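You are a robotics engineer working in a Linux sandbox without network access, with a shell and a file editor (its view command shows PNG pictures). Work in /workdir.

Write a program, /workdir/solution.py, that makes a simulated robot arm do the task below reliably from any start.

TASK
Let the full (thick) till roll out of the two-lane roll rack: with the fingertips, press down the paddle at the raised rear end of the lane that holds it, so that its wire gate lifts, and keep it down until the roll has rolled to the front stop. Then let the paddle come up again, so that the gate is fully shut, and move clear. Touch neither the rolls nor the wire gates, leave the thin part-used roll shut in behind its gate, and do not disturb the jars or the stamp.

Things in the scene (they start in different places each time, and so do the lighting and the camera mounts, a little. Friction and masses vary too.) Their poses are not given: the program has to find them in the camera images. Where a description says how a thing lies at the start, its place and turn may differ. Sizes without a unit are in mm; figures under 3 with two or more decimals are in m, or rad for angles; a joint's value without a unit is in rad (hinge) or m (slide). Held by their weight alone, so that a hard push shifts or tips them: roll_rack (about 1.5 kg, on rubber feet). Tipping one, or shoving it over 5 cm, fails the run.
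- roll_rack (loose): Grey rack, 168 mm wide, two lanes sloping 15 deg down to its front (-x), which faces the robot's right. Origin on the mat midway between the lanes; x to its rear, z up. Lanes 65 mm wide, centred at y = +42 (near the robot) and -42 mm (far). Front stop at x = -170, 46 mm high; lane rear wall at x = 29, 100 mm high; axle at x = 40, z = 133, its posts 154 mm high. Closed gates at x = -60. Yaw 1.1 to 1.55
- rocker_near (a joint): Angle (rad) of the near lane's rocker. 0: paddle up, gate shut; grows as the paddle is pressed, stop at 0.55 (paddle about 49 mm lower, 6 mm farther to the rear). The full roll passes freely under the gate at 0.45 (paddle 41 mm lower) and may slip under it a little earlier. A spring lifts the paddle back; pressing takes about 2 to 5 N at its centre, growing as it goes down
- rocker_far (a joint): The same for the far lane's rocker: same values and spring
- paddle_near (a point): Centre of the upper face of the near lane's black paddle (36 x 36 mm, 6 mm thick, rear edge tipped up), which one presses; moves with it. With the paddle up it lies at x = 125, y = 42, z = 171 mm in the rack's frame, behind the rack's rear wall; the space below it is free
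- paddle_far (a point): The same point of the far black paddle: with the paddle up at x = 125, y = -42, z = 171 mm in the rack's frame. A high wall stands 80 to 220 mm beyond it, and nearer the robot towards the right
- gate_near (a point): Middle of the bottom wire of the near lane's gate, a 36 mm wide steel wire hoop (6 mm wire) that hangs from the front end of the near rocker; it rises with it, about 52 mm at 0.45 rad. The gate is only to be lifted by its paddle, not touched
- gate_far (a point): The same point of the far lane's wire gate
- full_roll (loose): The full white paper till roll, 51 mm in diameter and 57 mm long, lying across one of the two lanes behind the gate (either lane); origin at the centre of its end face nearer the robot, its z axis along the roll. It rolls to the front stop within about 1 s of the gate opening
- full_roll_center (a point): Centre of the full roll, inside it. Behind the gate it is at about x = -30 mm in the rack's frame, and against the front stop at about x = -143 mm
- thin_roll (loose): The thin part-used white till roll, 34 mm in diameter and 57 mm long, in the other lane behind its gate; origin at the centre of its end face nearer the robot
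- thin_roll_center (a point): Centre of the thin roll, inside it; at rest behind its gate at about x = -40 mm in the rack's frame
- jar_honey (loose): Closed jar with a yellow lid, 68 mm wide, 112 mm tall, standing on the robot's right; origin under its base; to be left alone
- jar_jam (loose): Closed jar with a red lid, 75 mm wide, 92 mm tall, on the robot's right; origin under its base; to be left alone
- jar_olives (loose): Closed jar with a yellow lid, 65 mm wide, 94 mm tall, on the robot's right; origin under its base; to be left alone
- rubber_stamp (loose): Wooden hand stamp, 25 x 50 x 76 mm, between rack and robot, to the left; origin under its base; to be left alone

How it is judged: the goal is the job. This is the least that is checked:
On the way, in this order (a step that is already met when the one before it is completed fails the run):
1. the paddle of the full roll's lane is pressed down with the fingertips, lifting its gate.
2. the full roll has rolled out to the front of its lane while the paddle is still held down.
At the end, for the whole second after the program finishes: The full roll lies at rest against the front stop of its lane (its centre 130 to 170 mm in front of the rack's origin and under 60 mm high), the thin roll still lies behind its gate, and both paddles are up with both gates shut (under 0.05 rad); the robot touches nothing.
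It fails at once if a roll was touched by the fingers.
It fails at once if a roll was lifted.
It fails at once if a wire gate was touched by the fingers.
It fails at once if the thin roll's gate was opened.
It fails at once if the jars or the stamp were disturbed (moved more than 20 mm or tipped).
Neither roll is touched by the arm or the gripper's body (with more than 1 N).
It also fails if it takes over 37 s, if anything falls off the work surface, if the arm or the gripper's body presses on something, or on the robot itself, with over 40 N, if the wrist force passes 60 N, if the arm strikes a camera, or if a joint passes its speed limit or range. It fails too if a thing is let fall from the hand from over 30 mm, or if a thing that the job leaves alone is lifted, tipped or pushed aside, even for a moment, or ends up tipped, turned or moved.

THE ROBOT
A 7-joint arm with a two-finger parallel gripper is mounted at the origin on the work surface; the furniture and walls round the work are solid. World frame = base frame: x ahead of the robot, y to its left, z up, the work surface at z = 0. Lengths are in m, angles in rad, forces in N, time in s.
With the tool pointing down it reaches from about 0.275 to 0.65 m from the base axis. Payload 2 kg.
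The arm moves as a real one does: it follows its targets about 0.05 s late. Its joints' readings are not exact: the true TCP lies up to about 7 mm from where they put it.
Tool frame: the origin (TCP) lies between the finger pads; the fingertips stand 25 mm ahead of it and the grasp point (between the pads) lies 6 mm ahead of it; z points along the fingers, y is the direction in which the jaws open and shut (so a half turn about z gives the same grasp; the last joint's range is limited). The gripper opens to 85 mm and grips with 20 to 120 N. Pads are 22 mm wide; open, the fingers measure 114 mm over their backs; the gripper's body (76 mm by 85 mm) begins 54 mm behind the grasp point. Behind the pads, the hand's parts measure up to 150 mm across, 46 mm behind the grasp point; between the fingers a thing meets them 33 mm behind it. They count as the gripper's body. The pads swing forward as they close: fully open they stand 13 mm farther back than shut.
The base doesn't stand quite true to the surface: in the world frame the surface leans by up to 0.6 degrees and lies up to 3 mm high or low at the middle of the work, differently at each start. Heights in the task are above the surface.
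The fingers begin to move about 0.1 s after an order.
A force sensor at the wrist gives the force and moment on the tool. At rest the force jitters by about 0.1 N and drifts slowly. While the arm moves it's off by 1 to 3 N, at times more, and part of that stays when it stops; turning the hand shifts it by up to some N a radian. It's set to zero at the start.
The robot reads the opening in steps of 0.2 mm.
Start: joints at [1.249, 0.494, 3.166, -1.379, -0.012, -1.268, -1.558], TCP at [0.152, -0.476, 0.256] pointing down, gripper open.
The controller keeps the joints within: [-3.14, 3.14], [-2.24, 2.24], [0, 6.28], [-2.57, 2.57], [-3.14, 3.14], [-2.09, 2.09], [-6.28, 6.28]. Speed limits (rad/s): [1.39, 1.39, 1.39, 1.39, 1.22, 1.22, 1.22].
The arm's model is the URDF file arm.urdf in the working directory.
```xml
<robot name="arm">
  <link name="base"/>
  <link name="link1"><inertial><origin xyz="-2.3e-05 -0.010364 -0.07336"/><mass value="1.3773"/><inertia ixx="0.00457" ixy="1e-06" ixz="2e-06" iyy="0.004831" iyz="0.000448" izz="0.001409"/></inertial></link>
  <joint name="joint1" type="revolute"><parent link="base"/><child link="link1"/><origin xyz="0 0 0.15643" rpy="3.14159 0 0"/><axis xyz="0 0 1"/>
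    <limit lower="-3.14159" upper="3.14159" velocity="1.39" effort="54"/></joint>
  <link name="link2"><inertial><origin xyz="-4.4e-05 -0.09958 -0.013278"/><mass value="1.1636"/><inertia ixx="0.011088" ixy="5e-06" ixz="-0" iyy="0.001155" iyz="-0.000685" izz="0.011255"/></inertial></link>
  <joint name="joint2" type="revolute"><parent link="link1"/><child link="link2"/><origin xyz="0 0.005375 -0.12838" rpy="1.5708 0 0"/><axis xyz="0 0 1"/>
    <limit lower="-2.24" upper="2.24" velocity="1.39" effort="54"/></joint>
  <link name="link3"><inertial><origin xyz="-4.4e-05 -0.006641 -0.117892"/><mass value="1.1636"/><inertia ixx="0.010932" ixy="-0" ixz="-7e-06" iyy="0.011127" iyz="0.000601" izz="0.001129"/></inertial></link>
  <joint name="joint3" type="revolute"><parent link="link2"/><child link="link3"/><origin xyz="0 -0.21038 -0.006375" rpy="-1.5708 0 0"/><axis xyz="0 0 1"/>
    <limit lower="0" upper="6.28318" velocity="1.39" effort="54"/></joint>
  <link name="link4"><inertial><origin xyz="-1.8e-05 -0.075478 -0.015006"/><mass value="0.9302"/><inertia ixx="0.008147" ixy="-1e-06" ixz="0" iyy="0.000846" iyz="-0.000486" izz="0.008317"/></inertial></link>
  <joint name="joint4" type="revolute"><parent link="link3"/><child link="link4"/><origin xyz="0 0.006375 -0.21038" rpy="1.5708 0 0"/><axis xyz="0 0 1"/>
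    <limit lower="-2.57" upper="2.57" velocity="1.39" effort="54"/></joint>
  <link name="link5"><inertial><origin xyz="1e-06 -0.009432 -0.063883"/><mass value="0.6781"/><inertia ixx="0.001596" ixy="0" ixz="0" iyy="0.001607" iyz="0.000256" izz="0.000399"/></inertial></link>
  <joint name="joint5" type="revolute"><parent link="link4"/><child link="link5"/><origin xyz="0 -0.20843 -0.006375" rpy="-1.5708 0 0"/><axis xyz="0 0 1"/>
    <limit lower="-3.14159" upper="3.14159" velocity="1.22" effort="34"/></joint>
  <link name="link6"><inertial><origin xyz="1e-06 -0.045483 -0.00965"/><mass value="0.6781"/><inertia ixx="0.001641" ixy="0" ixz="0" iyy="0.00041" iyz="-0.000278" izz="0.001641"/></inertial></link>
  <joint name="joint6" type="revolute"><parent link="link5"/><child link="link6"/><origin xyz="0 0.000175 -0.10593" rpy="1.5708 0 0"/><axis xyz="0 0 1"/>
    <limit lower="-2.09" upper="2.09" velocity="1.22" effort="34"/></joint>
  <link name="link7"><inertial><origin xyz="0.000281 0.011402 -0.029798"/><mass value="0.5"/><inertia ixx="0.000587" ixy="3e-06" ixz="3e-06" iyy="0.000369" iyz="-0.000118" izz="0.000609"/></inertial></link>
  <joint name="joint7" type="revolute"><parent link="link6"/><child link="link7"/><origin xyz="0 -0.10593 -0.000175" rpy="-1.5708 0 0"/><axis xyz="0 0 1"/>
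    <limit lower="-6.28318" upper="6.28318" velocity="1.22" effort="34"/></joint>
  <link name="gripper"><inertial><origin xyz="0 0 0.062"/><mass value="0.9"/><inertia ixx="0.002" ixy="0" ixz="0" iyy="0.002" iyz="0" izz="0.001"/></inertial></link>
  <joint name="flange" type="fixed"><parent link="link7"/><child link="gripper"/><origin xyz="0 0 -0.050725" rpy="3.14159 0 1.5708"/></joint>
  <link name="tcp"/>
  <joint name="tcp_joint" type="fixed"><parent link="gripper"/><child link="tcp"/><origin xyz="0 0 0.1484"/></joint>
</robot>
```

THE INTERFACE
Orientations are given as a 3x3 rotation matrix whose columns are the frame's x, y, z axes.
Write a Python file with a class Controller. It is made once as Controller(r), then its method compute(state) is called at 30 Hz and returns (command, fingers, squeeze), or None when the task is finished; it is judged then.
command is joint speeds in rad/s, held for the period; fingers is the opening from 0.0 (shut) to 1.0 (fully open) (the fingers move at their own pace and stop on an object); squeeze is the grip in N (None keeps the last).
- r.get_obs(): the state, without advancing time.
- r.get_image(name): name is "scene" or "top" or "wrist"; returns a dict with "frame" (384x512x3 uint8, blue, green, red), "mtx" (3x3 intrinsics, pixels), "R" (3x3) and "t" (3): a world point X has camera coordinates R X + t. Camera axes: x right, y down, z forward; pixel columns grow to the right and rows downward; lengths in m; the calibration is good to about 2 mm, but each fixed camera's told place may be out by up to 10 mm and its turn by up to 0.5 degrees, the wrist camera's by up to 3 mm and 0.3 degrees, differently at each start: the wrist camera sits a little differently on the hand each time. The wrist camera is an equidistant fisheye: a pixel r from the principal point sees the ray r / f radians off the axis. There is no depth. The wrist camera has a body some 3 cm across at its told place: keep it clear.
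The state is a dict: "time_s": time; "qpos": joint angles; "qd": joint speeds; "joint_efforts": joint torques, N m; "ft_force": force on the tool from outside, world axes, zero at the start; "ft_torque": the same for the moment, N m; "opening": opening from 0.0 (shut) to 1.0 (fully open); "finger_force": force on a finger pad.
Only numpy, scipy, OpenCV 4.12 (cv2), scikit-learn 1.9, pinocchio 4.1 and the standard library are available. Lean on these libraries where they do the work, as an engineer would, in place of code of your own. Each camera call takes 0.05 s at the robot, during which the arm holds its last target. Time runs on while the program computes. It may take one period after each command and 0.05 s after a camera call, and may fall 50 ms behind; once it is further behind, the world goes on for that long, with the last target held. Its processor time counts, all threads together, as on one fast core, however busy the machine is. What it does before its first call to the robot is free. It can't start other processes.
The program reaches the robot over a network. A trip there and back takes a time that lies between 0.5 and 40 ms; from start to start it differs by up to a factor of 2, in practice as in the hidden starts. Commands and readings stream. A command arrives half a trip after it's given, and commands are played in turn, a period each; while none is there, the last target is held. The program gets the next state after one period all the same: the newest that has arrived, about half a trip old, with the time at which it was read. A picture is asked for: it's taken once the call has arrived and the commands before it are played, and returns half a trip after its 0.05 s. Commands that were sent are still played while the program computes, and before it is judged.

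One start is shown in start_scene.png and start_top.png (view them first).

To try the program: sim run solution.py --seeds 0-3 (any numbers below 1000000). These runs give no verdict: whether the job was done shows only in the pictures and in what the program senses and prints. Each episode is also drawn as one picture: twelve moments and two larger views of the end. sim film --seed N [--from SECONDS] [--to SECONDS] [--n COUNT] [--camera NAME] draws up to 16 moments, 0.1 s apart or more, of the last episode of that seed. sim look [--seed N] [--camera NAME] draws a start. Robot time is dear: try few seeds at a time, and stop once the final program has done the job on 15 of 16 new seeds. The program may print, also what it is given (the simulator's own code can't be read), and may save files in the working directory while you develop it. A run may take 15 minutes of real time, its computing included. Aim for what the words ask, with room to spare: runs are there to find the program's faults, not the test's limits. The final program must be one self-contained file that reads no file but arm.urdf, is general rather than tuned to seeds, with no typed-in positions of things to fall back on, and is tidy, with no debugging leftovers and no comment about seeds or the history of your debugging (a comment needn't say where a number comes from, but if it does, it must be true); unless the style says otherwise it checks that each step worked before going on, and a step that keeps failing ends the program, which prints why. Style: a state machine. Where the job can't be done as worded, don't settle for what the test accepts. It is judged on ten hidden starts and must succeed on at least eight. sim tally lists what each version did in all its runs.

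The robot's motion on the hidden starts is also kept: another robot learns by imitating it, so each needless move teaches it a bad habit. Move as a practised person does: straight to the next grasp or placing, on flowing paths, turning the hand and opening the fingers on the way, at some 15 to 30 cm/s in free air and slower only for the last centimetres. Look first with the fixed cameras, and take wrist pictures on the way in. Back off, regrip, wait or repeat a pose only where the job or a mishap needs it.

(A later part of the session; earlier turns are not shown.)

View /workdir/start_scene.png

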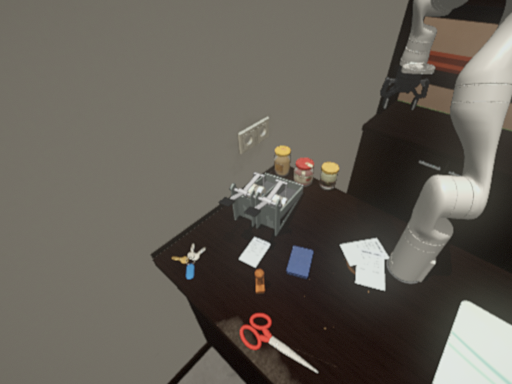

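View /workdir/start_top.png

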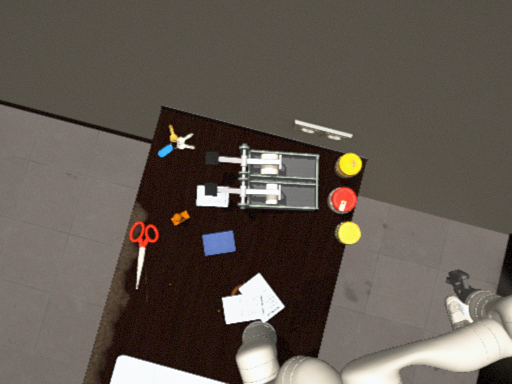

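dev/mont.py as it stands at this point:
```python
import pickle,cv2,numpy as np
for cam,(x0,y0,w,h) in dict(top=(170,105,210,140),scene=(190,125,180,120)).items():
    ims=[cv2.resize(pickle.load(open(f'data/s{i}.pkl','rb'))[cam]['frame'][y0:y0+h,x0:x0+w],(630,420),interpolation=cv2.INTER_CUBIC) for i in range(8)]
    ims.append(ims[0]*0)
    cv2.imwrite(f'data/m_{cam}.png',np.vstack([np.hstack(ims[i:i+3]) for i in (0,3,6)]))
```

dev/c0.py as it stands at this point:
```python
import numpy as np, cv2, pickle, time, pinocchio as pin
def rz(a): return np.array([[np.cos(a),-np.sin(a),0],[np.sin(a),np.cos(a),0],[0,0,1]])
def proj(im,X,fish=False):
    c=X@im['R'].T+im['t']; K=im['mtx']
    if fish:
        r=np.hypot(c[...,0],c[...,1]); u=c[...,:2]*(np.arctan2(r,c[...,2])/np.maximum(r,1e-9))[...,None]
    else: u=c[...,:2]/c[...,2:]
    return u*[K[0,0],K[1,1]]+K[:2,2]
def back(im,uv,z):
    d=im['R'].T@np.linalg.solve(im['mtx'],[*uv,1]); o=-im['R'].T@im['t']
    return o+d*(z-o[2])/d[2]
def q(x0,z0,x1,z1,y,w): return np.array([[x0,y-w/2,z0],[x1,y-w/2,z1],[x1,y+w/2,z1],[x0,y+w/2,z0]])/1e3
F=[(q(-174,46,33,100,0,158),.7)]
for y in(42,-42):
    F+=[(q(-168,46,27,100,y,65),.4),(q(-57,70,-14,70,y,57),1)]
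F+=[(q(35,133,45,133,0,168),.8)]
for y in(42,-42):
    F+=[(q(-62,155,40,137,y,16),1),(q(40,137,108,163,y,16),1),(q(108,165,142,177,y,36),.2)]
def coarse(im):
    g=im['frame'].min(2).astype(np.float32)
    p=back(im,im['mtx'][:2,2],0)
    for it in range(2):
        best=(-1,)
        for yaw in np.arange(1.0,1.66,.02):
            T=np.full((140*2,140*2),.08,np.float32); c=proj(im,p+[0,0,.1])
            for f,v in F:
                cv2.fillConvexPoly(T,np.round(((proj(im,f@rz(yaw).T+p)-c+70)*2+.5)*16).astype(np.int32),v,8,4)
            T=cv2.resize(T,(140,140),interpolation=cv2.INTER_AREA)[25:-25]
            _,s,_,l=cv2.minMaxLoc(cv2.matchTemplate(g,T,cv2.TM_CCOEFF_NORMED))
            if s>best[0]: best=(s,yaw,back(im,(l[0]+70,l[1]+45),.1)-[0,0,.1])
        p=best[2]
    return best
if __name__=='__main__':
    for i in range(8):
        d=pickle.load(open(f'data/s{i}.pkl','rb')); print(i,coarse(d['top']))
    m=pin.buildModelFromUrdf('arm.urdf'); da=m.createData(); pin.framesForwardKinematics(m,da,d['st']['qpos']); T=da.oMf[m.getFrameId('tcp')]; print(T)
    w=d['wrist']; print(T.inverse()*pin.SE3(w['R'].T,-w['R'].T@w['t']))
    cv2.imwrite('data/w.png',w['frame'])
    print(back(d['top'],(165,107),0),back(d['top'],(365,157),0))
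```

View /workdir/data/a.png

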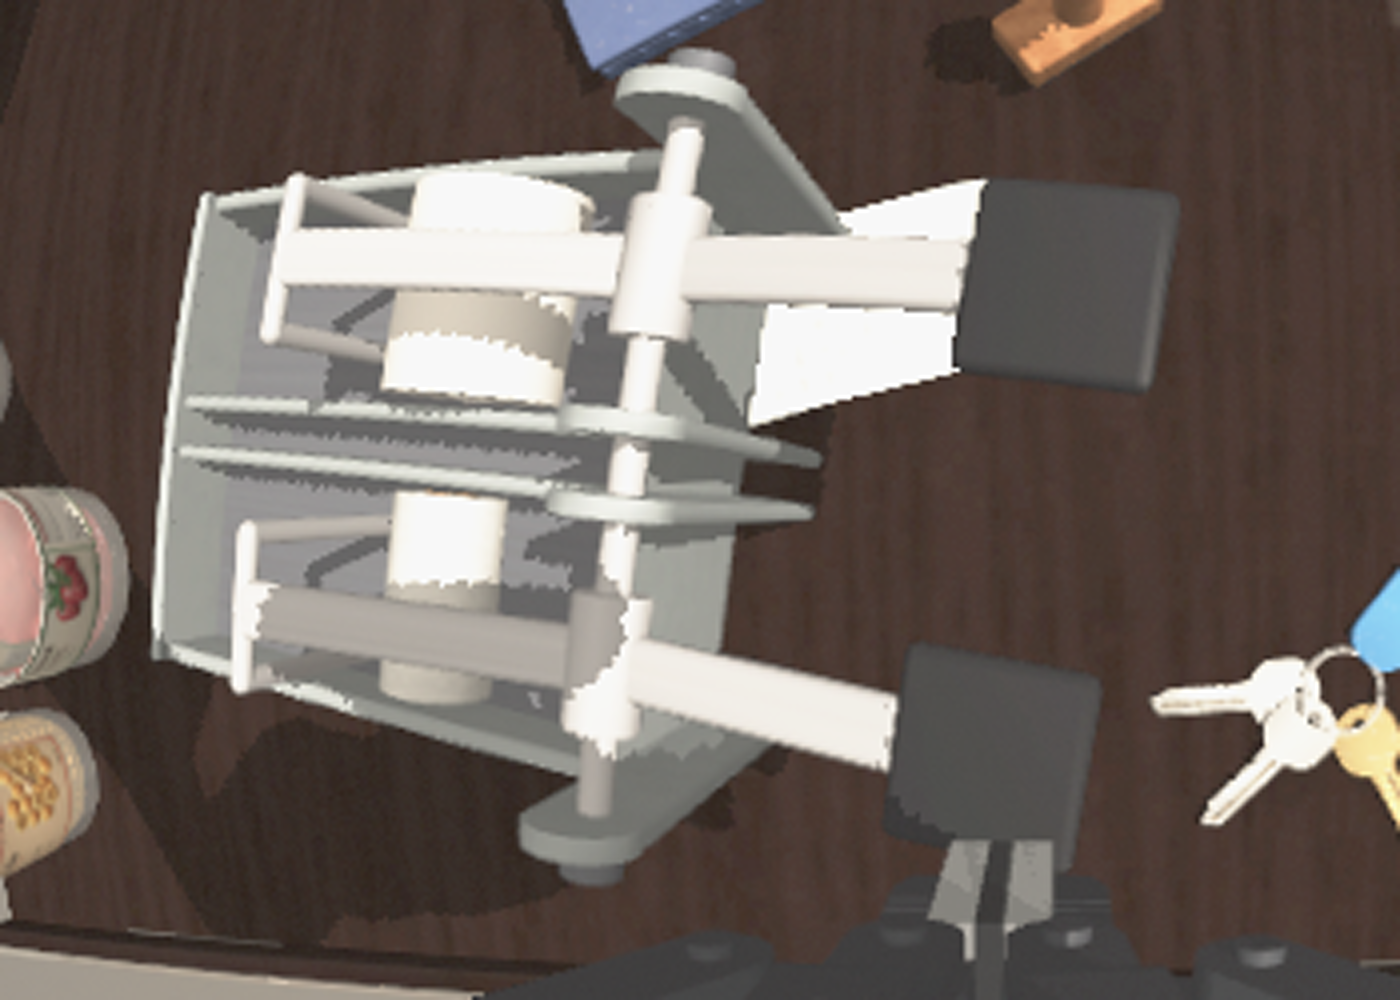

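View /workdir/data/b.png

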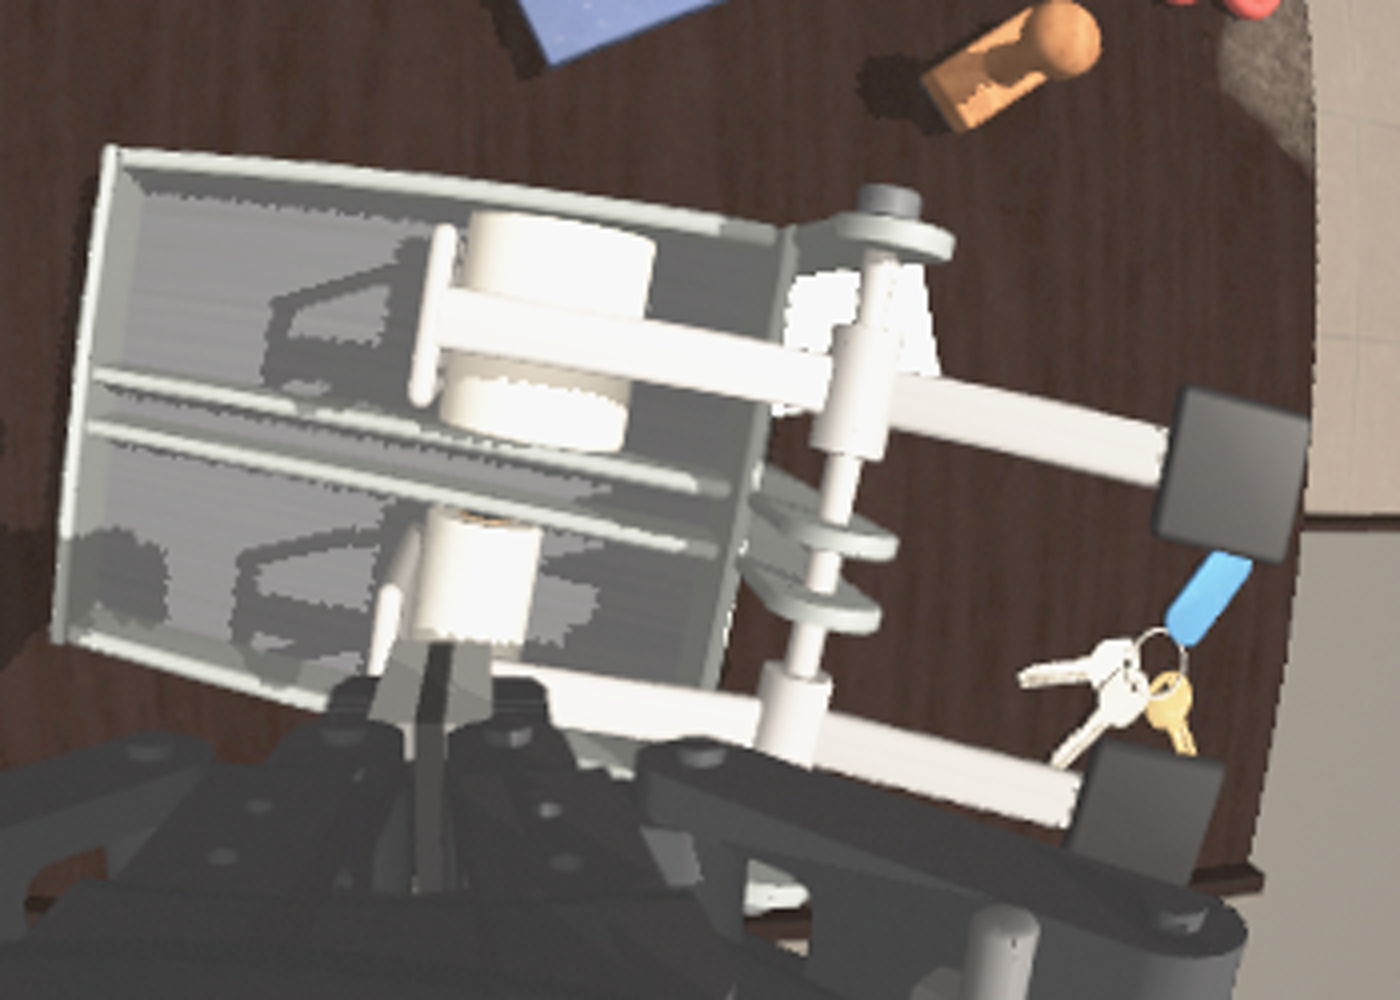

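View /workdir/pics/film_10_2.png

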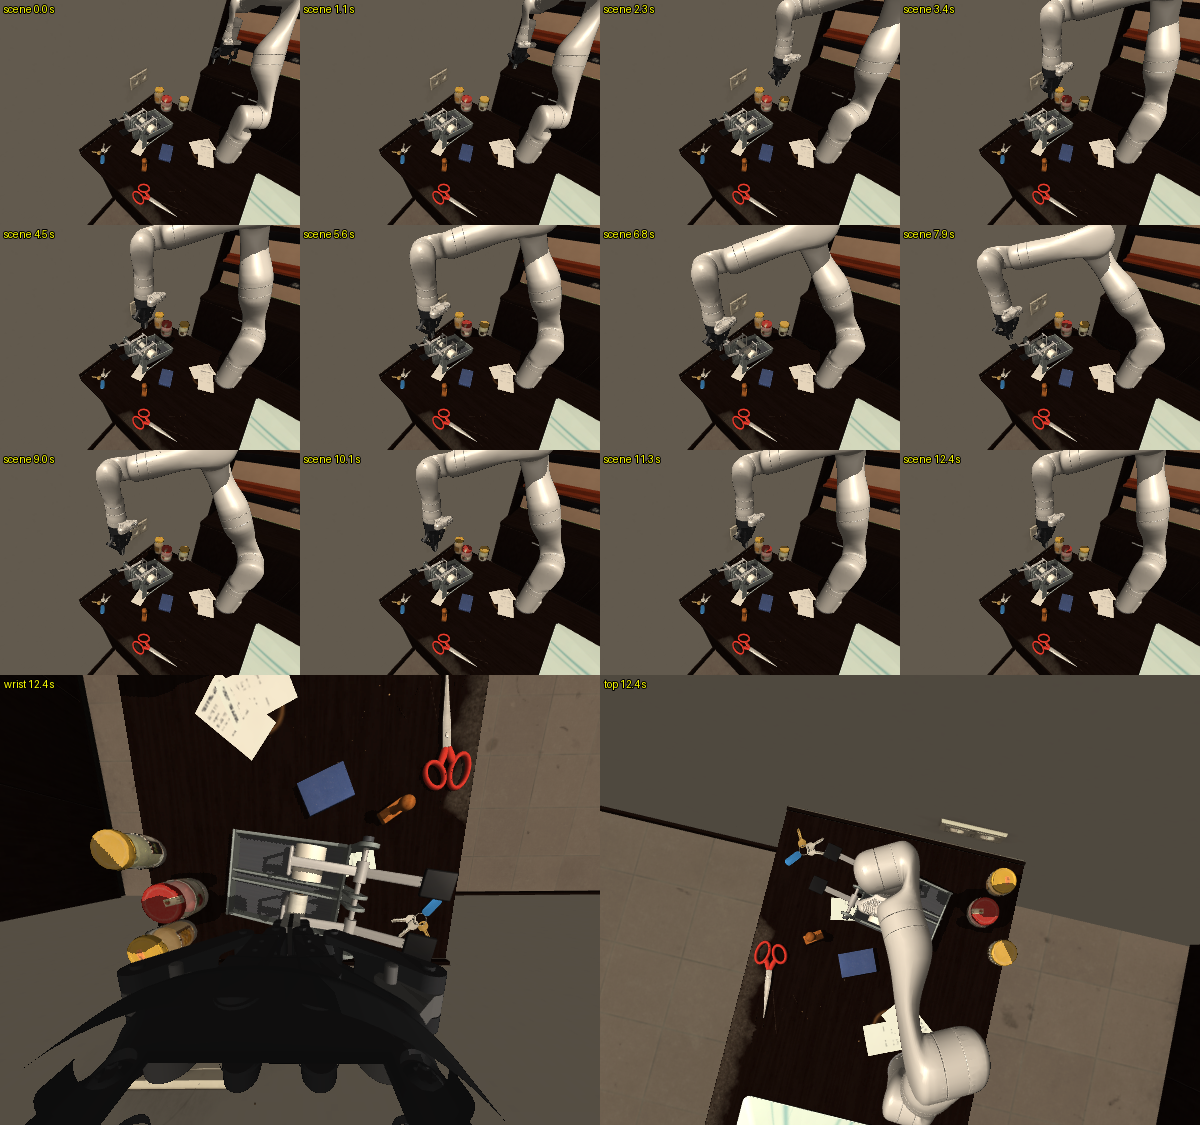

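```bash
cd /workdir; cat > dev/tri.py <<'E'
import sys; sys.path.insert(0,'dev')
from c0 import *
from scipy.optimize import least_squares
e=pickle.load(open('data/survey_1.14.pkl','rb')); A=e['ims'][3][0];B=e['ims'][5][0]; p,yaw=e['pose']
P=dict(frontN=((203,193),(104,146)),frontF=((152,655),(52,640)),gateN1=((298,183),(445,236)),gateN2=((271,333),(422,395)),
padN_f1=((987,180),(1184,385)),padN_f2=((955,370),(1150,535)),padN_r1=((1178,195),(1312,415)),padN_r2=((1150,390),(1285,562)),
barR1=((973,238),(1168,428)),barR2=((958,310),(1157,486)),hub1=((670,198),(866,328)),hub2=((648,335),(847,453)),barF1=((300,229),(452,288)),barF2=((289,287),(443,346)),
barA1=((622,234),(832,355)),barA2=((614,297),(826,408)),barB1=((705,238),(895,373)),barB2=((692,302),(888,424)),in1=((187,403),(95,374)),in2=((181,452),(88,427)),padF=((912,643),(1103,738)),padF2=((1101,679),(1225,762)),hubF=((610,596),(796,670)))
for k,(a,b) in P.items():
    a=(np.array(a)+.5)/4-.5;b=(np.array(b)+.5)/4-.5+[140,50]
    r=least_squares(lambda X:np.r_[proj(A,X,1)-a,proj(B,X,1)-b],p+[0,0,.1])
    print(k,((r.x-p)@rz(yaw)*1e3).round(1),r.fun.round(1))
E
python3 dev/tri.py
```

```text
frontN [-178.8   88.4   40.8] [ 0.2 -0.5 -0.2  0.5]
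frontF [-175.7  -71.1   40.3] [ 0.3 -0.6 -0.2  0.6]
gateN1 [-64.2  68.1 130.8] [ 0.3 -0.9 -0.3  0.8]
gateN2 [-63.4  31.6 130.9] [ 0.4 -1.  -0.4  1. ]
padN_f1 [103.2  68.3 162.8] [ 0.4 -1.  -0.8  1.1]
padN_f2 [103.6  33.4 161.2] [ 0.4 -0.9 -0.7  1.1]
padN_r1 [136.2  69.  170.9] [ 0.5 -1.1 -1.1  1.3]
padN_r2 [137.   34.4 171.7] [ 0.6 -1.2 -1.   1.5]
barR1 [102.5  57.8 160.6] [ 0.5 -1.1 -0.8  1.3]
barR2 [102.3  44.3 161.3] [ 0.5 -1.2 -0.9  1.4]
hub1 [ 34.7  65.9 131.7] [ 0.2 -0.5 -0.3  0.5]
hub2 [ 35.8  36.2 131.8] [ 0.3 -0.7 -0.4  0.7]
barF1 [-60.7  56.8 130.5] [ 0.3 -0.9 -0.3  0.8]
barF2 [-60.6  43.1 130.3] [ 0.4 -1.3 -0.5  1.2]
barA1 [ 26.7  57.3 134.4] [ 0.4 -1.2 -0.6  1.2]
barA2 [ 27.6  44.3 133.9] [ 0.7 -1.9 -1.   2. ]
barB1 [ 44.   57.5 131.4] [ 0.  -0.1 -0.1  0.1]
barB2 [ 44.2  44.4 131.9] [ 0.4 -1.1 -0.6  1.2]
in1 [-171.5   16.4   37.1] [ 0.4 -1.  -0.3  0.9]
in2 [-171.7   -0.6   36.9] [ 0.3 -0.8 -0.3  0.8]
padF [104.3 -15.  163.2] [ 0.4 -1.1 -0.6  1.4]
padF2 [137.4 -15.  170.1] [ 0.4 -1.  -0.6  1.4]
hubF [ 35.5 -18.4 129.8] [ 0.6 -1.4 -0.6  1.6]
```

```bash
cd /workdir; cat > solution.py <<'E'
"""Let the full till roll out of the two-lane rack by pressing its lane's paddle.

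The top camera finds the rack and the full roll, a wrist picture on the way in corrects the
rack's pose, and the wrist force tells where the shut fingertips meet the paddle.

States: LOCATE -> TRAVEL -> AIM -> APPROACH -> TOUCH -> PRESS -> HOLD -> RELEASE -> VERIFY -> DONE.
A missed step leads through BACK_OFF to another try, or to the end with the reason printed.
"""
from enum import Enum, auto
from typing import NamedTuple

import cv2
import numpy as np
import pinocchio as pin
from scipy.interpolate import BPoly
from scipy.optimize import minimize

DT = 1 / 30
UP = np.array([0.0, 0.0, 1.0])

# The rack, in its own frame.
LANES = {"near": 0.042, "far": -0.042}
AXLE = np.array([0.040, 0.0, 0.133])
PADDLE = np.array([0.125, 0.0, 0.171])
PADDLE_TILT = 0.275
RACK_YAWS = np.arange(1.02, 1.65, 0.04)
PRESS_ANGLE = 0.50              # the roll passes at 0.45, the rocker's stop is at 0.55

# The hand, with its fingers shut.
TIP_AHEAD = 0.025
TIP_HALF_WIDTH = 0.007

# Motion.
FREE_SPEED, VIEW_SPEED, PADDLE_SPEED, TOUCH_SPEED = 0.28, 0.10, 0.07, 0.04
ACCELERATION = 0.5
JOINT_SPEED_SHARE = 0.8
VIEW_OFFSET = np.array([-0.045, -0.003, 0.058])     # from the paddle, in the rack's frame
TOUCH_RANGE = 0.012             # the paddle is felt for this far above and below its seen height
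CLEAR_HEIGHT = 0.06
DEEPER_ANGLE = 0.04

# Checks.
TOUCH_FORCE, STOP_FORCE, BUMP_FORCE = 1.0, 9.0, 15.0
MIN_MATCH, MIN_SUPPORT, MIN_LANE_MARGIN = 0.4, 0.35, 0.1
SHUT_ANGLE = 0.05
ROLL_TIME, ROLL_TIMEOUT, LOOK_PERIOD = 0.5, 2.0, 0.15
MAX_TRIES = 3


def rot(axis, angle):
    return pin.utils.rotate(axis, float(angle))


def unit(v):
    return v / np.linalg.norm(v, axis=-1, keepdims=True)


def rock(points, angle):
    """Where points of a shut rocker get to when it is turned by the angle."""
    return (points - AXLE) @ rot("y", angle).T + AXLE


def other_lane(lane):
    return "far" if lane == "near" else "near"


class Rack(NamedTuple):
    origin: np.ndarray
    yaw: float

    def direction(self, v):
        return np.asarray(v) @ rot("z", self.yaw).T

    def world(self, points):
        return self.direction(points) + self.origin

    def press_point(self, lane, angle=0.0):
        """Place of the fingertips when they rest on the paddle, the rocker being at the angle."""
        centre = rock(PADDLE + [0, LANES[lane], 0], angle)
        return self.world(centre + UP * TIP_HALF_WIDTH * abs(np.tan(PADDLE_TILT - angle)))

    def press_arc(self, lane, start, end):
        return np.array([self.press_point(lane, a) for a in np.linspace(start, end, 30)])


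# ------------------------------------------------------------------ outlines of the rack's parts

def edge(start, end, darker, radius=0.0, count=6):
    """Samples of a straight, rounded edge given in mm: rows of point, tangent, dark side, radius."""
    points = np.linspace(start, end, count) / 1000
    shared = np.r_[unit(points[-1] - points[0]), darker, radius / 1000]
    return np.c_[points, np.tile(shared, (count, 1))]


def rod_edges(x, z, y0, y1, radius, count):
    return np.vstack([edge((x, y0, z), (x, y1, z), (s, 0, 0), radius, count) for s in (-1, 1)])


def rocker_edges(lane, angle=0.0):
    """The gate's top wire, the hub, the two bars, and the rear bar's end at the black paddle."""
    y = 1000 * LANES[lane]
    parts = [rod_edges(40, 133, y - 13, y - 9, 7, 2), rod_edges(40, 133, y + 9, y + 13, 7, 2),
             edge((-60, y - 16, 133), (-60, y + 16, 133), (-1, 0, 0), 3, 8),
             edge((107.5, y - 5, 165), (107.5, y + 5, 165), (1, 0, 0), 0, 8)]
    for s in (-1, 1):
        parts += [edge((-52, y + 5 * s, 133), (28, y + 5 * s, 133), (0, s, 0), 2, 8),
                  edge((52, y + 5 * s, 138), (103, y + 5 * s, 161), (0, s, 0), 2, 10)]
    edges = np.vstack(parts)
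    turn = rot("y", angle).T
    return np.c_[rock(edges[:, :3], angle), edges[:, 3:6] @ turn, edges[:, 6:9] @ turn, edges[:, 9]]


def rack_edges():
    """Both rockers, the axle, and the outer rims of the front stop and the side walls."""
    parts = [rocker_edges(lane) for lane in LANES]
    parts.append(edge((-172, -74, 44), (-172, 74, 44), (-1, 0, 0), 2, 16))
    for s in (-1, 1):
        parts += [edge((-165, 76.5 * s, 40), (10, 76.5 * s, 87), (0, s, 0), 2, 12),
                  rod_edges(40, 133, 15 * s, 24 * s, 4, 3), rod_edges(40, 133, 60 * s, 69 * s, 4, 3)]
    return np.vstack(parts)


def roll_edges(lane, full):
    """Rear outline of a roll waiting behind its gate, on both sides of the rocker's bar."""
    x, z, radius = (-30, 79, 25.5) if full else (-40, 67, 17)
    y = 1000 * LANES[lane]
    return np.vstack([edge((x, y + 10 * s, z), (x, y + 25 * s, z), (1, 0, 0), radius) for s in (-1, 1)])


def rack_faces():
    """A rough plan of the rack as (corners, brightness), in painting order."""
    def face(x0, z0, x1, z1, y, width):
        a, b = y - width / 2, y + width / 2
        return np.array([[x0, a, z0], [x1, a, z1], [x1, b, z1], [x0, b, z0]]) / 1000

    faces = [(face(-174, 46, 33, 100, 0, 158), 0.7), (face(35, 133, 45, 133, 0, 168), 0.8)]
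    for y in 1000 * np.array(list(LANES.values())):
        faces += [(face(-168, 46, 27, 100, y, 65), 0.4), (face(-57, 73, -14, 73, y, 57), 1.0),
                  (face(-62, 135, 40, 135, y, 14), 1.0), (face(40, 135, 108, 164, y, 14), 1.0),
                  (face(108, 166, 142, 176, y, 36), 0.2)]
    return faces


RACK_EDGES = rack_edges()
RACK_FACES = rack_faces()


# ------------------------------------------------------------------ vision

class View:
    """A calibrated picture from one of the cameras."""

    def __init__(self, name, image):
        self.on_wrist = name == "wrist"
        self.mtx, self.R, self.t = (np.asarray(image[k], float) for k in ("mtx", "R", "t"))
        self.eye = -self.R.T @ self.t
        blue, green, red = cv2.split(image["frame"])
        self.white = cv2.min(blue, cv2.min(green, red)).astype(np.float32)
        # The logarithm makes an edge as strong in the shade as in the light.
        level = cv2.GaussianBlur(np.log(self.white + 40), (0, 0), 1.2 if self.on_wrist else 0.6)
        self.gradient = cv2.merge([cv2.Sobel(level, cv2.CV_32F, 1, 0, scale=1 / 8),
                                   cv2.Sobel(level, cv2.CV_32F, 0, 1, scale=1 / 8)])

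    def project(self, points):
        c = points @ self.R.T + self.t
        if self.on_wrist:
            r = np.maximum(np.hypot(c[..., :1], c[..., 1:2]), 1e-9)
            plane = c[..., :2] * np.arctan2(r, c[..., 2:]) / r
        else:
            plane = c[..., :2] / c[..., 2:]
        return plane * np.diag(self.mtx)[:2] + self.mtx[:2, 2]

    def point_at_height(self, pixel, z):
        """The point at height z that a fixed camera sees at the pixel."""
        ray = self.R.T @ np.linalg.solve(self.mtx, [*pixel, 1.0])
        return self.eye + ray * (z - self.eye[2]) / ray[2]

    @staticmethod
    def sample(picture, pixels):
        grid = pixels.astype(np.float32).reshape(-1, pixels.shape[-2], 2)
        values = cv2.remap(picture, grid, None, cv2.INTER_LINEAR)
        return values.reshape(pixels.shape[:-1] + picture.shape[2:])

    def shows(self, pixels):
        """Which pixels lie in the picture and, for the wrist camera, above the hand's own outline."""
        u, v = pixels.T
        bottom, right = self.white.shape
        if self.on_wrist:
            bottom = np.where(abs(u - 248) < 35, 200, 222)
        return (u > 2) & (u < right - 3) & (v > 2) & (v < bottom)

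    def outline(self, rack, edges):
        """World points of the edges' silhouettes that are in view, and their image normals."""
        points, tangents = rack.world(edges[:, :3]), rack.direction(edges[:, 3:6])
        outward = unit(np.cross(tangents, points - self.eye))
        outward *= np.sign(np.sum(outward * rack.direction(edges[:, 6:9]), axis=1, keepdims=True))
        points = points + outward * edges[:, 9:]
        pixels = self.project(points)
        normals = unit(self.project(points + 0.001 * outward) - pixels)
        seen = self.shows(pixels)
        return points[seen], normals[seen]

    def edge_strength(self, pixels, normals):
        """Mean darkening along the normals, squashed to -1..1, for one or many sets of pixels."""
        slope = -np.einsum("...ij,ij->...i", self.sample(self.gradient, pixels), normals.astype(np.float32))
        return np.sum(slope / (abs(slope) + 0.08), axis=-1) / len(normals)

    def support(self, rack, edges):
        points, normals = self.outline(rack, edges)
        return float(self.edge_strength(self.project(points), normals)) if len(points) else 0.0


def match_rack(top):
    """Search the whole top picture for the rack. Returns its rough pose and the correlation."""
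    half, mid_height = np.array([70, 45]), 0.1

    def match(rack):
        centre = top.project(rack.origin + mid_height * UP)
        canvas = np.full(4 * half[::-1], 0.08, np.float32)
        for corners, brightness in RACK_FACES:
            pixels = 2 * (top.project(rack.world(corners)) - centre + half) + 0.5
            cv2.fillConvexPoly(canvas, np.round(16 * pixels).astype(np.int32), brightness, shift=4)
        template = cv2.resize(canvas, None, fx=0.5, fy=0.5, interpolation=cv2.INTER_AREA)
        _, score, _, corner = cv2.minMaxLoc(cv2.matchTemplate(top.white, template, cv2.TM_CCOEFF_NORMED))
        return Rack(top.point_at_height(corner + half, mid_height) - mid_height * UP, rack.yaw), score

    below_camera = top.point_at_height(top.mtx[:2, 2], 0.0)
    best, _ = max((match(Rack(below_camera, yaw)) for yaw in RACK_YAWS), key=lambda found: found[1])
    return match(best)


def fit_rack(view, guess, reach):
    """Lay the rack's edges onto the picture, within reach of the guess. Returns pose and support.

    Only the wrist camera is near enough to tell the rack's height.
    """
    points, normals = view.outline(guess, RACK_EDGES)
    if len(points) < len(RACK_EDGES) / 5:
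        return guess, 0.0
    arms = points - guess.origin

    def pose(step):
        dx, dy, turn, dz = step / 1000
        return Rack(guess.origin + [dx, dy, dz if view.on_wrist else 0.0], guess.yaw + 10 * turn)

    def pixels(step):
        rack = pose(step)
        return view.project(arms @ rot("z", rack.yaw - guess.yaw).T + rack.origin)

    start = pixels(np.zeros(4))
    slopes = np.array([pixels(step) - start for step in np.eye(4)], np.float32)
    across = np.arange(-1000 * reach, 1000 * reach + 1, 2)
    grid = np.meshgrid(across, across, [0], [-7, 0, 7] if view.on_wrist else [0])
    steps = np.reshape(grid, (4, -1)).T.astype(np.float32)
    best = steps[np.argmax(view.edge_strength(start.astype(np.float32) + np.tensordot(steps, slopes, 1), normals))]
    simplex = best + 1.5 * np.vstack([np.zeros(4), np.eye(4)])
    result = minimize(lambda step: -view.edge_strength(pixels(step), normals), simplex[0], method="Nelder-Mead",
                      options={"initial_simplex": simplex, "xatol": 0.1, "fatol": 1e-3, "maxfev": 200})
    return pose(result.x), -result.fun


def lane_margin(view, rack, lane):
    """How much better the picture fits the full roll being in this lane than in the other."""
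    def fullness(name):
        return view.support(rack, roll_edges(name, True)) - view.support(rack, roll_edges(name, False))
    return (fullness(lane) - fullness(other_lane(lane))) / 2


def roll_at_front(top, rack, lane):
    """Whether this lane is white just behind the front stop, where the other shows its grey floor."""
    def whiteness(name):
        x, y, z = np.meshgrid(np.linspace(-0.161, -0.145, 5), LANES[name] + np.linspace(-0.018, 0.018, 7), 0.065)
        return np.median(top.sample(top.white, top.project(rack.world(np.c_[x.ravel(), y.ravel(), z.ravel()]))))
    return whiteness(lane) > 1.35 * whiteness(other_lane(lane))


def rocker_angle(view, rack, lane):
    return max(np.arange(-0.04, 0.56, 0.02), key=lambda angle: view.support(rack, rocker_edges(lane, angle)))


# ------------------------------------------------------------------ motion

def bezier(*controls):
    return BPoly(np.array(controls)[:, None], [0, 1])(np.linspace(0, 1, 80))


class Arm:
    """Leads the fingertips along a path, the hand pointing down, one period at a time."""

    def __init__(self):
        self.model = pin.buildModelFromUrdf("arm.urdf")
        self.data = self.model.createData()
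        self.frame = self.model.getFrameId("tcp")
        self.q = self.tip = self.heading = None
        self.knots = self.points = self.headings = None
        self.travelled = self.speed = self.cruise = self.end_speed = 0.0

    def start_at(self, q):
        self.q = np.array(q, float)
        pose = self.pose(self.q)
        self.tip = pose.act(TIP_AHEAD * UP)
        self.heading = np.arctan2(pose.rotation[1, 0], pose.rotation[0, 0])

    def pose(self, q):
        pin.framesForwardKinematics(self.model, self.data, q)
        return self.data.oMf[self.frame].copy()

    def follow(self, points, cruise, end_speed=0.0, heading=None):
        """Begin a path at the present place and speed."""
        self.points = np.vstack([self.tip, points])
        self.knots = np.r_[0, np.cumsum(np.linalg.norm(np.diff(self.points, axis=0), axis=1) + 1e-9)]
        self.headings = (self.heading, self.heading if heading is None else heading)
        self.travelled, self.cruise, self.end_speed = 0.0, cruise, end_speed

    @property
    def arrived(self):
        return self.travelled >= self.knots[-1]

    def halt(self):
        self.speed = 0.0
        return np.zeros(self.model.nv)

    def advance(self):
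        """The joint speeds for the next period on the path."""
        length = self.knots[-1]
        change = ACCELERATION * DT
        braking = np.sqrt((self.end_speed + change / 2) ** 2 + 2 * ACCELERATION * (length - self.travelled))
        self.speed = np.clip(min(self.cruise, braking - change / 2), self.speed - 2 * change, self.speed + change)
        self.travelled += self.speed * DT
        self.tip = np.array([np.interp(self.travelled, self.knots, axis) for axis in self.points.T])
        if self.end_speed and self.arrived:
            self.tip += (self.travelled - length) * unit(self.points[-1] - self.points[-2])
        self.heading = np.interp(self.travelled, (0, length), self.headings)

        speeds = (self.solve() - self.q) / DT
        speeds /= max(1.0, np.max(abs(speeds) / (JOINT_SPEED_SHARE * self.model.velocityLimit)))
        self.q = self.q + speeds * DT
        return speeds

    def solve(self):
        place, turn = self.tip + TIP_AHEAD * UP, rot("z", self.heading) @ rot("x", np.pi)
        q = self.q.copy()
        for _ in range(3):
            pose = self.pose(q)
            error = np.r_[place - pose.translation, pin.log3(turn @ pose.rotation.T)]
            J = pin.computeFrameJacobian(self.model, self.data, q, self.frame, pin.LOCAL_WORLD_ALIGNED)
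            q += J.T @ np.linalg.solve(J @ J.T + 1e-4 * np.eye(6), error)
        return q


# ------------------------------------------------------------------ the state machine

class State(Enum):
    LOCATE = auto()
    TRAVEL = auto()
    AIM = auto()
    APPROACH = auto()
    TOUCH = auto()
    PRESS = auto()
    HOLD = auto()
    RELEASE = auto()
    VERIFY = auto()
    BACK_OFF = auto()
    DONE = auto()


class Controller:
    """Each state's method returns either this period's joint speeds or the next state."""

    def __init__(self, r):
        cv2.setNumThreads(1)
        self.robot = r
        self.arm = Arm()
        self.state = State.LOCATE
        self.handlers = {State.LOCATE: self.locate, State.TRAVEL: self.travel, State.AIM: self.aim,
                         State.APPROACH: self.approach, State.TOUCH: self.touch, State.PRESS: self.press,
                         State.HOLD: self.hold, State.RELEASE: self.release, State.VERIFY: self.verify,
                         State.BACK_OFF: self.back_off}
        self.misses = dict.fromkeys(State, 0)
        self.failure = None
        self.rack = self.lane = None
        self.lane_evidence = 0.0
        self.angle = PRESS_ANGLE
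        self.time = self.hold_start = self.next_look = 0.0
        self.sightings = 0
        self.forces, self.heights = [], []
        self.free_force = np.zeros(3)

    def compute(self, state):
        if self.arm.q is None:
            self.arm.start_at(state["qpos"])
        self.time = state["time_s"]
        self.forces.append(np.array(state["ft_force"]))
        self.heights.append(self.arm.pose(np.array(state["qpos"])).translation[2] - TIP_AHEAD)
        while self.state is not State.DONE:
            outcome = self.handlers[self.state]()
            if not isinstance(outcome, State):
                return outcome, 0.0, 20.0
            self.state = outcome
        print(f"Failed: {self.failure}." if self.failure else
              f"Done: the full roll is at the front of the {self.lane} lane and both gates are shut.")
        return None

    def look(self, camera):
        return View(camera, self.robot.get_image(camera))

    def push(self):
        """Upward force on the fingertips, over what was read in free air."""
        return self.forces[-1][2] - self.free_force[2]

    def bumped(self):
        return np.linalg.norm(np.median(self.forces[-3:], axis=0)) > BUMP_FORCE

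    def view_point(self):
        return self.rack.press_point(self.lane) + self.rack.direction(VIEW_OFFSET)

    def count_miss(self, reason):
        print(f"{self.state.name}: {reason}")
        self.misses[self.state] += 1
        if self.misses[self.state] >= MAX_TRIES:
            self.failure = reason

    def look_again(self, reason):
        """A picture did not show what it should: take another next period, or give up."""
        self.count_miss(reason)
        return State.DONE if self.failure else self.arm.halt()

    def retreat(self, reason):
        """A move at the paddle went wrong: rise off it, back to the viewing place."""
        self.count_miss(reason)
        self.arm.halt()
        goal = self.view_point()
        above = np.r_[self.arm.tip[:2], goal[2]]
        self.arm.follow(bezier(self.arm.tip, above, above, goal), VIEW_SPEED)
        return State.BACK_OFF

    def locate(self):
        top = self.look("top")
        rough, score = match_rack(top)
        self.rack, support = fit_rack(top, rough, reach=0.008)
        if score < MIN_MATCH or support < MIN_SUPPORT:
            return self.look_again("the top camera does not show the rack")
        margin = lane_margin(top, self.rack, "near")
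        if abs(margin) < MIN_LANE_MARGIN:
            return self.look_again("the top camera cannot tell the two rolls apart")
        self.lane, self.lane_evidence = "near" if margin > 0 else "far", abs(margin)
        goal = self.view_point()
        lead_in = goal + self.rack.direction([-0.12, 0.0, 0.02])
        # The jaws line up with the lane, which turns the hand's narrow side to the wall.
        self.arm.follow(bezier(self.arm.tip, lead_in, goal), FREE_SPEED, VIEW_SPEED, self.rack.yaw - np.pi / 2)
        return State.TRAVEL

    def travel(self):
        if self.bumped():
            self.failure = "the hand met something on its way to the rack"
            return State.DONE
        return State.AIM if self.arm.arrived else self.arm.advance()

    def aim(self):
        wrist = self.look("wrist")
        rack, support = fit_rack(wrist, self.rack, reach=0.03)
        if support < MIN_SUPPORT:
            return self.look_again("the wrist camera does not show the rack")
        if self.lane_evidence + lane_margin(wrist, rack, self.lane) < MIN_LANE_MARGIN:
            return self.look_again("the cameras disagree on the full roll's lane")
        self.rack = rack
        goal = rack.press_point(self.lane) + TOUCH_RANGE * UP
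        lead_out = self.arm.tip + rack.direction([0.024, 0.0, -0.004])
        self.arm.follow(bezier(self.arm.tip, lead_out, goal + 0.03 * UP, goal), 1.5 * VIEW_SPEED, TOUCH_SPEED)
        return State.APPROACH

    def approach(self):
        if self.bumped():
            return self.retreat("the hand met something above the paddle")
        if not self.arm.arrived:
            return self.arm.advance()
        self.free_force = np.median(self.forces[-3:], axis=0)
        self.arm.follow(self.rack.press_point(self.lane) - 1.5 * TOUCH_RANGE * UP, TOUCH_SPEED)
        return State.TOUCH

    def touch(self):
        if self.push() < TOUCH_FORCE:
            return self.retreat("the paddle was not felt") if self.arm.arrived else self.arm.advance()
        rise = np.mean(self.heights[-2:]) - self.rack.press_point(self.lane)[2]
        self.rack = self.rack._replace(origin=self.rack.origin + rise * UP)
        return self.press_to(PRESS_ANGLE, PADDLE_SPEED)

    def press_to(self, angle, speed):
        self.angle = angle
        arc = self.rack.press_arc(self.lane, 0.0, angle)
        self.arm.follow(arc[arc[:, 2] < self.arm.tip[2] - 0.002], speed)
        return State.PRESS

    def press(self):
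        if self.push() < STOP_FORCE and not self.arm.arrived:
            return self.arm.advance()
        self.hold_start, self.next_look, self.sightings = self.time, self.time + ROLL_TIME, 0
        return State.HOLD

    def hold(self):
        if self.time < self.next_look:
            return self.arm.halt()
        self.next_look = self.time + LOOK_PERIOD
        self.sightings = self.sightings + 1 if roll_at_front(self.look("top"), self.top_rack, self.lane) else 0
        if self.sightings >= 2:
            arc = self.rack.press_arc(self.lane, self.angle, 0.0)
            self.arm.follow(np.vstack([arc[arc[:, 2] > self.arm.tip[2]], arc[-1] + CLEAR_HEIGHT * UP]), PADDLE_SPEED)
            return State.RELEASE
        if self.sightings or self.time < self.hold_start + ROLL_TIMEOUT:
            return self.arm.halt()
        reason = "the roll did not come to the front stop"
        if TOUCH_FORCE < self.push() < STOP_FORCE and self.misses[State.HOLD] < MAX_TRIES - 1:
            self.count_miss(reason)
            return self.press_to(self.angle + DEEPER_ANGLE, TOUCH_SPEED / 2)
        return self.retreat(reason)

    def release(self):
        if self.arm.tip[2] > self.rack.press_point(self.lane)[2]:
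            self.arm.cruise = FREE_SPEED
        return State.VERIFY if self.arm.arrived else self.arm.advance()

    def verify(self):
        wrist = self.look("wrist")
        rack, support = fit_rack(wrist, self.rack, reach=0.01)
        if support < MIN_SUPPORT or any(rocker_angle(wrist, rack, lane) > SHUT_ANGLE for lane in [self.lane]):
            return self.look_again("the gate is not seen to be shut")
        top, thin_lane = self.look("top"), other_lane(self.lane)
        if not roll_at_front(top, self.top_rack, self.lane):
            return self.look_again("the full roll is not seen at the front stop")
        return State.DONE

    def back_off(self):
        if not self.arm.arrived:
            return self.arm.advance()
        return State.DONE if self.failure else State.AIM
E
sed -i 's/        margin = lane_margin(top, self.rack, "near")/        self.top_rack = self.rack\n&/' solution.py
cat > dev/t1.py <<'E'
import sys; sys.path.insert(0,'.')
from solution import *
import pickle,time
cv2.setNumThreads(1)
def draw(im,v,rack,E,s=2):
    f=cv2.resize(im['frame'],None,fx=s,fy=s,interpolation=cv2.INTER_CUBIC)
    for p in v.project(v.outline(rack,E)[0]): cv2.circle(f,tuple(np.round((p+.5)*s-.5).astype(int).tolist()),1,(0,0,255),-1)
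    return f
if __name__=='__main__':
  R={}
  for i in range(8):
    d=pickle.load(open(f'data/s{i}.pkl','rb')); t=time.time(); v=View('top',d['top']); r,s=match_rack(v); r2,su=fit_rack(v,r,.008); R[i]=r2
    print(i,round(s,2),round(su,2),((r2.origin-r.origin)*1e3).round(1),round(r.yaw,3),round(r2.yaw,3),'margin',round(lane_margin(v,r2,'near'),2),[round(v.support(r2,roll_edges(l,f)),2) for l in LANES for f in (1,0)],round(time.time()-t,3))
  I=[]
  for i,n in((2,'1.14'),(3,'1.36')):
    for im,_,_ in pickle.load(open(f'data/survey_{n}.pkl','rb'))['ims']:
        t=time.time(); v=View('wrist',im); r,su=fit_rack(v,R[i],.03); t=time.time()-t
        print(i,round(su,2),((r.press_point('near')-R[i].press_point('near'))*1e3).round(1),round(r.yaw,3),round(lane_margin(v,r,'near'),2),round(t,3),[round(rocker_angle(v,r,l),2) for l in LANES])
        I.append(draw(im,v,r,np.vstack([RACK_EDGES,roll_edges('near',1),roll_edges('far',0)]))[:520,:800])
  cv2.imwrite('data/w.png',np.vstack([np.hstack([I[a],I[a+6]]) for a in (1,3,4)]))
E
python3 dev/t1.py
```

View /workdir/data/w.png

```text
0 0.66 0.7 [1.5 0.7 0. ] 1.1 1.098 margin -0.6 [0.01, 0.65, 0.57, 0.02] 0.139
1 0.73 0.62 [ 1.6 -0.4  0. ] 1.5 1.522 margin 0.49 [0.58, 0.14, 0.03, 0.57] 0.088
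2 0.77 0.6 [0.5 0.  0. ] 1.14 1.133 margin 0.6 [0.75, -0.03, 0.19, 0.63] 0.087
3 0.8 0.6 [ 1.  -0.9  0. ] 1.38 1.365 margin 0.63 [0.62, 0.02, -0.05, 0.61] 0.084
4 0.68 0.75 [-0.1  1.   0. ] 1.14 1.124 margin -0.59 [0.05, 0.66, 0.59, 0.02] 0.066
5 0.71 0.74 [-0.7 -0.4  0. ] 1.22 1.22 margin 0.57 [0.59, 0.0, 0.03, 0.58] 0.071
6 0.67 0.71 [-0.6 -0.   0. ] 1.26 1.273 margin 0.61 [0.65, 0.01, -0.01, 0.55] 0.095
7 0.63 0.74 [ 0.  -0.6  0. ] 1.18 1.209 margin -0.62 [-0.04, 0.68, 0.56, 0.03] 0.084
2 0.55 [-12.1   2.1   2.9] 1.135 0.07 0.028 [np.float64(0.24), np.float64(-0.04)]
2 0.53 [-10.6  -1.1  -5.7] 1.123 0.39 0.017 [np.float64(0.02), np.float64(-0.04)]
2 0.51 [-10.7  -1.9  -5.2] 1.13 0.39 0.019 [np.float64(0.0), np.float64(0.2)]
2 0.57 [-12.3   0.2  -1.2] 1.152 0.28 0.035 [np.float64(-0.02), np.float64(-0.02)]
2 0.56 [-13.4   0.6  -2. ] 1.152 0.37 0.018 [np.float64(-0.02), np.float64(-0.02)]
2 0.6 [-12.1   1.4  -3.3] 1.139 0.46 0.013 [np.float64(0.1), np.float64(0.08)]
3 0.5 [-4.5 11.8 -4.8] 1.352 0.28 0.012 [np.float64(0.04), np.float64(-0.04)]
3 0.34 [-4.8 19.4 12.8] 1.363 -0.29 0.013 [np.float64(0.02), np.float64(-0.04)]
3 0.41 [-3.8 10.8 -2.2] 1.367 0.2 0.013 [np.float64(0.0), np.float64(-0.04)]
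3 0.51 [-4.9 11.  -0.7] 1.377 0.33 0.034 [np.float64(-0.02), np.float64(-0.02)]
3 0.46 [-6.1 10.5 -2.1] 1.378 0.46 0.026 [np.float64(0.0), np.float64(-0.02)]
3 0.56 [-4.9 11.7 -4. ] 1.356 0.39 0.017 [np.float64(0.08), np.float64(-0.04)]
```

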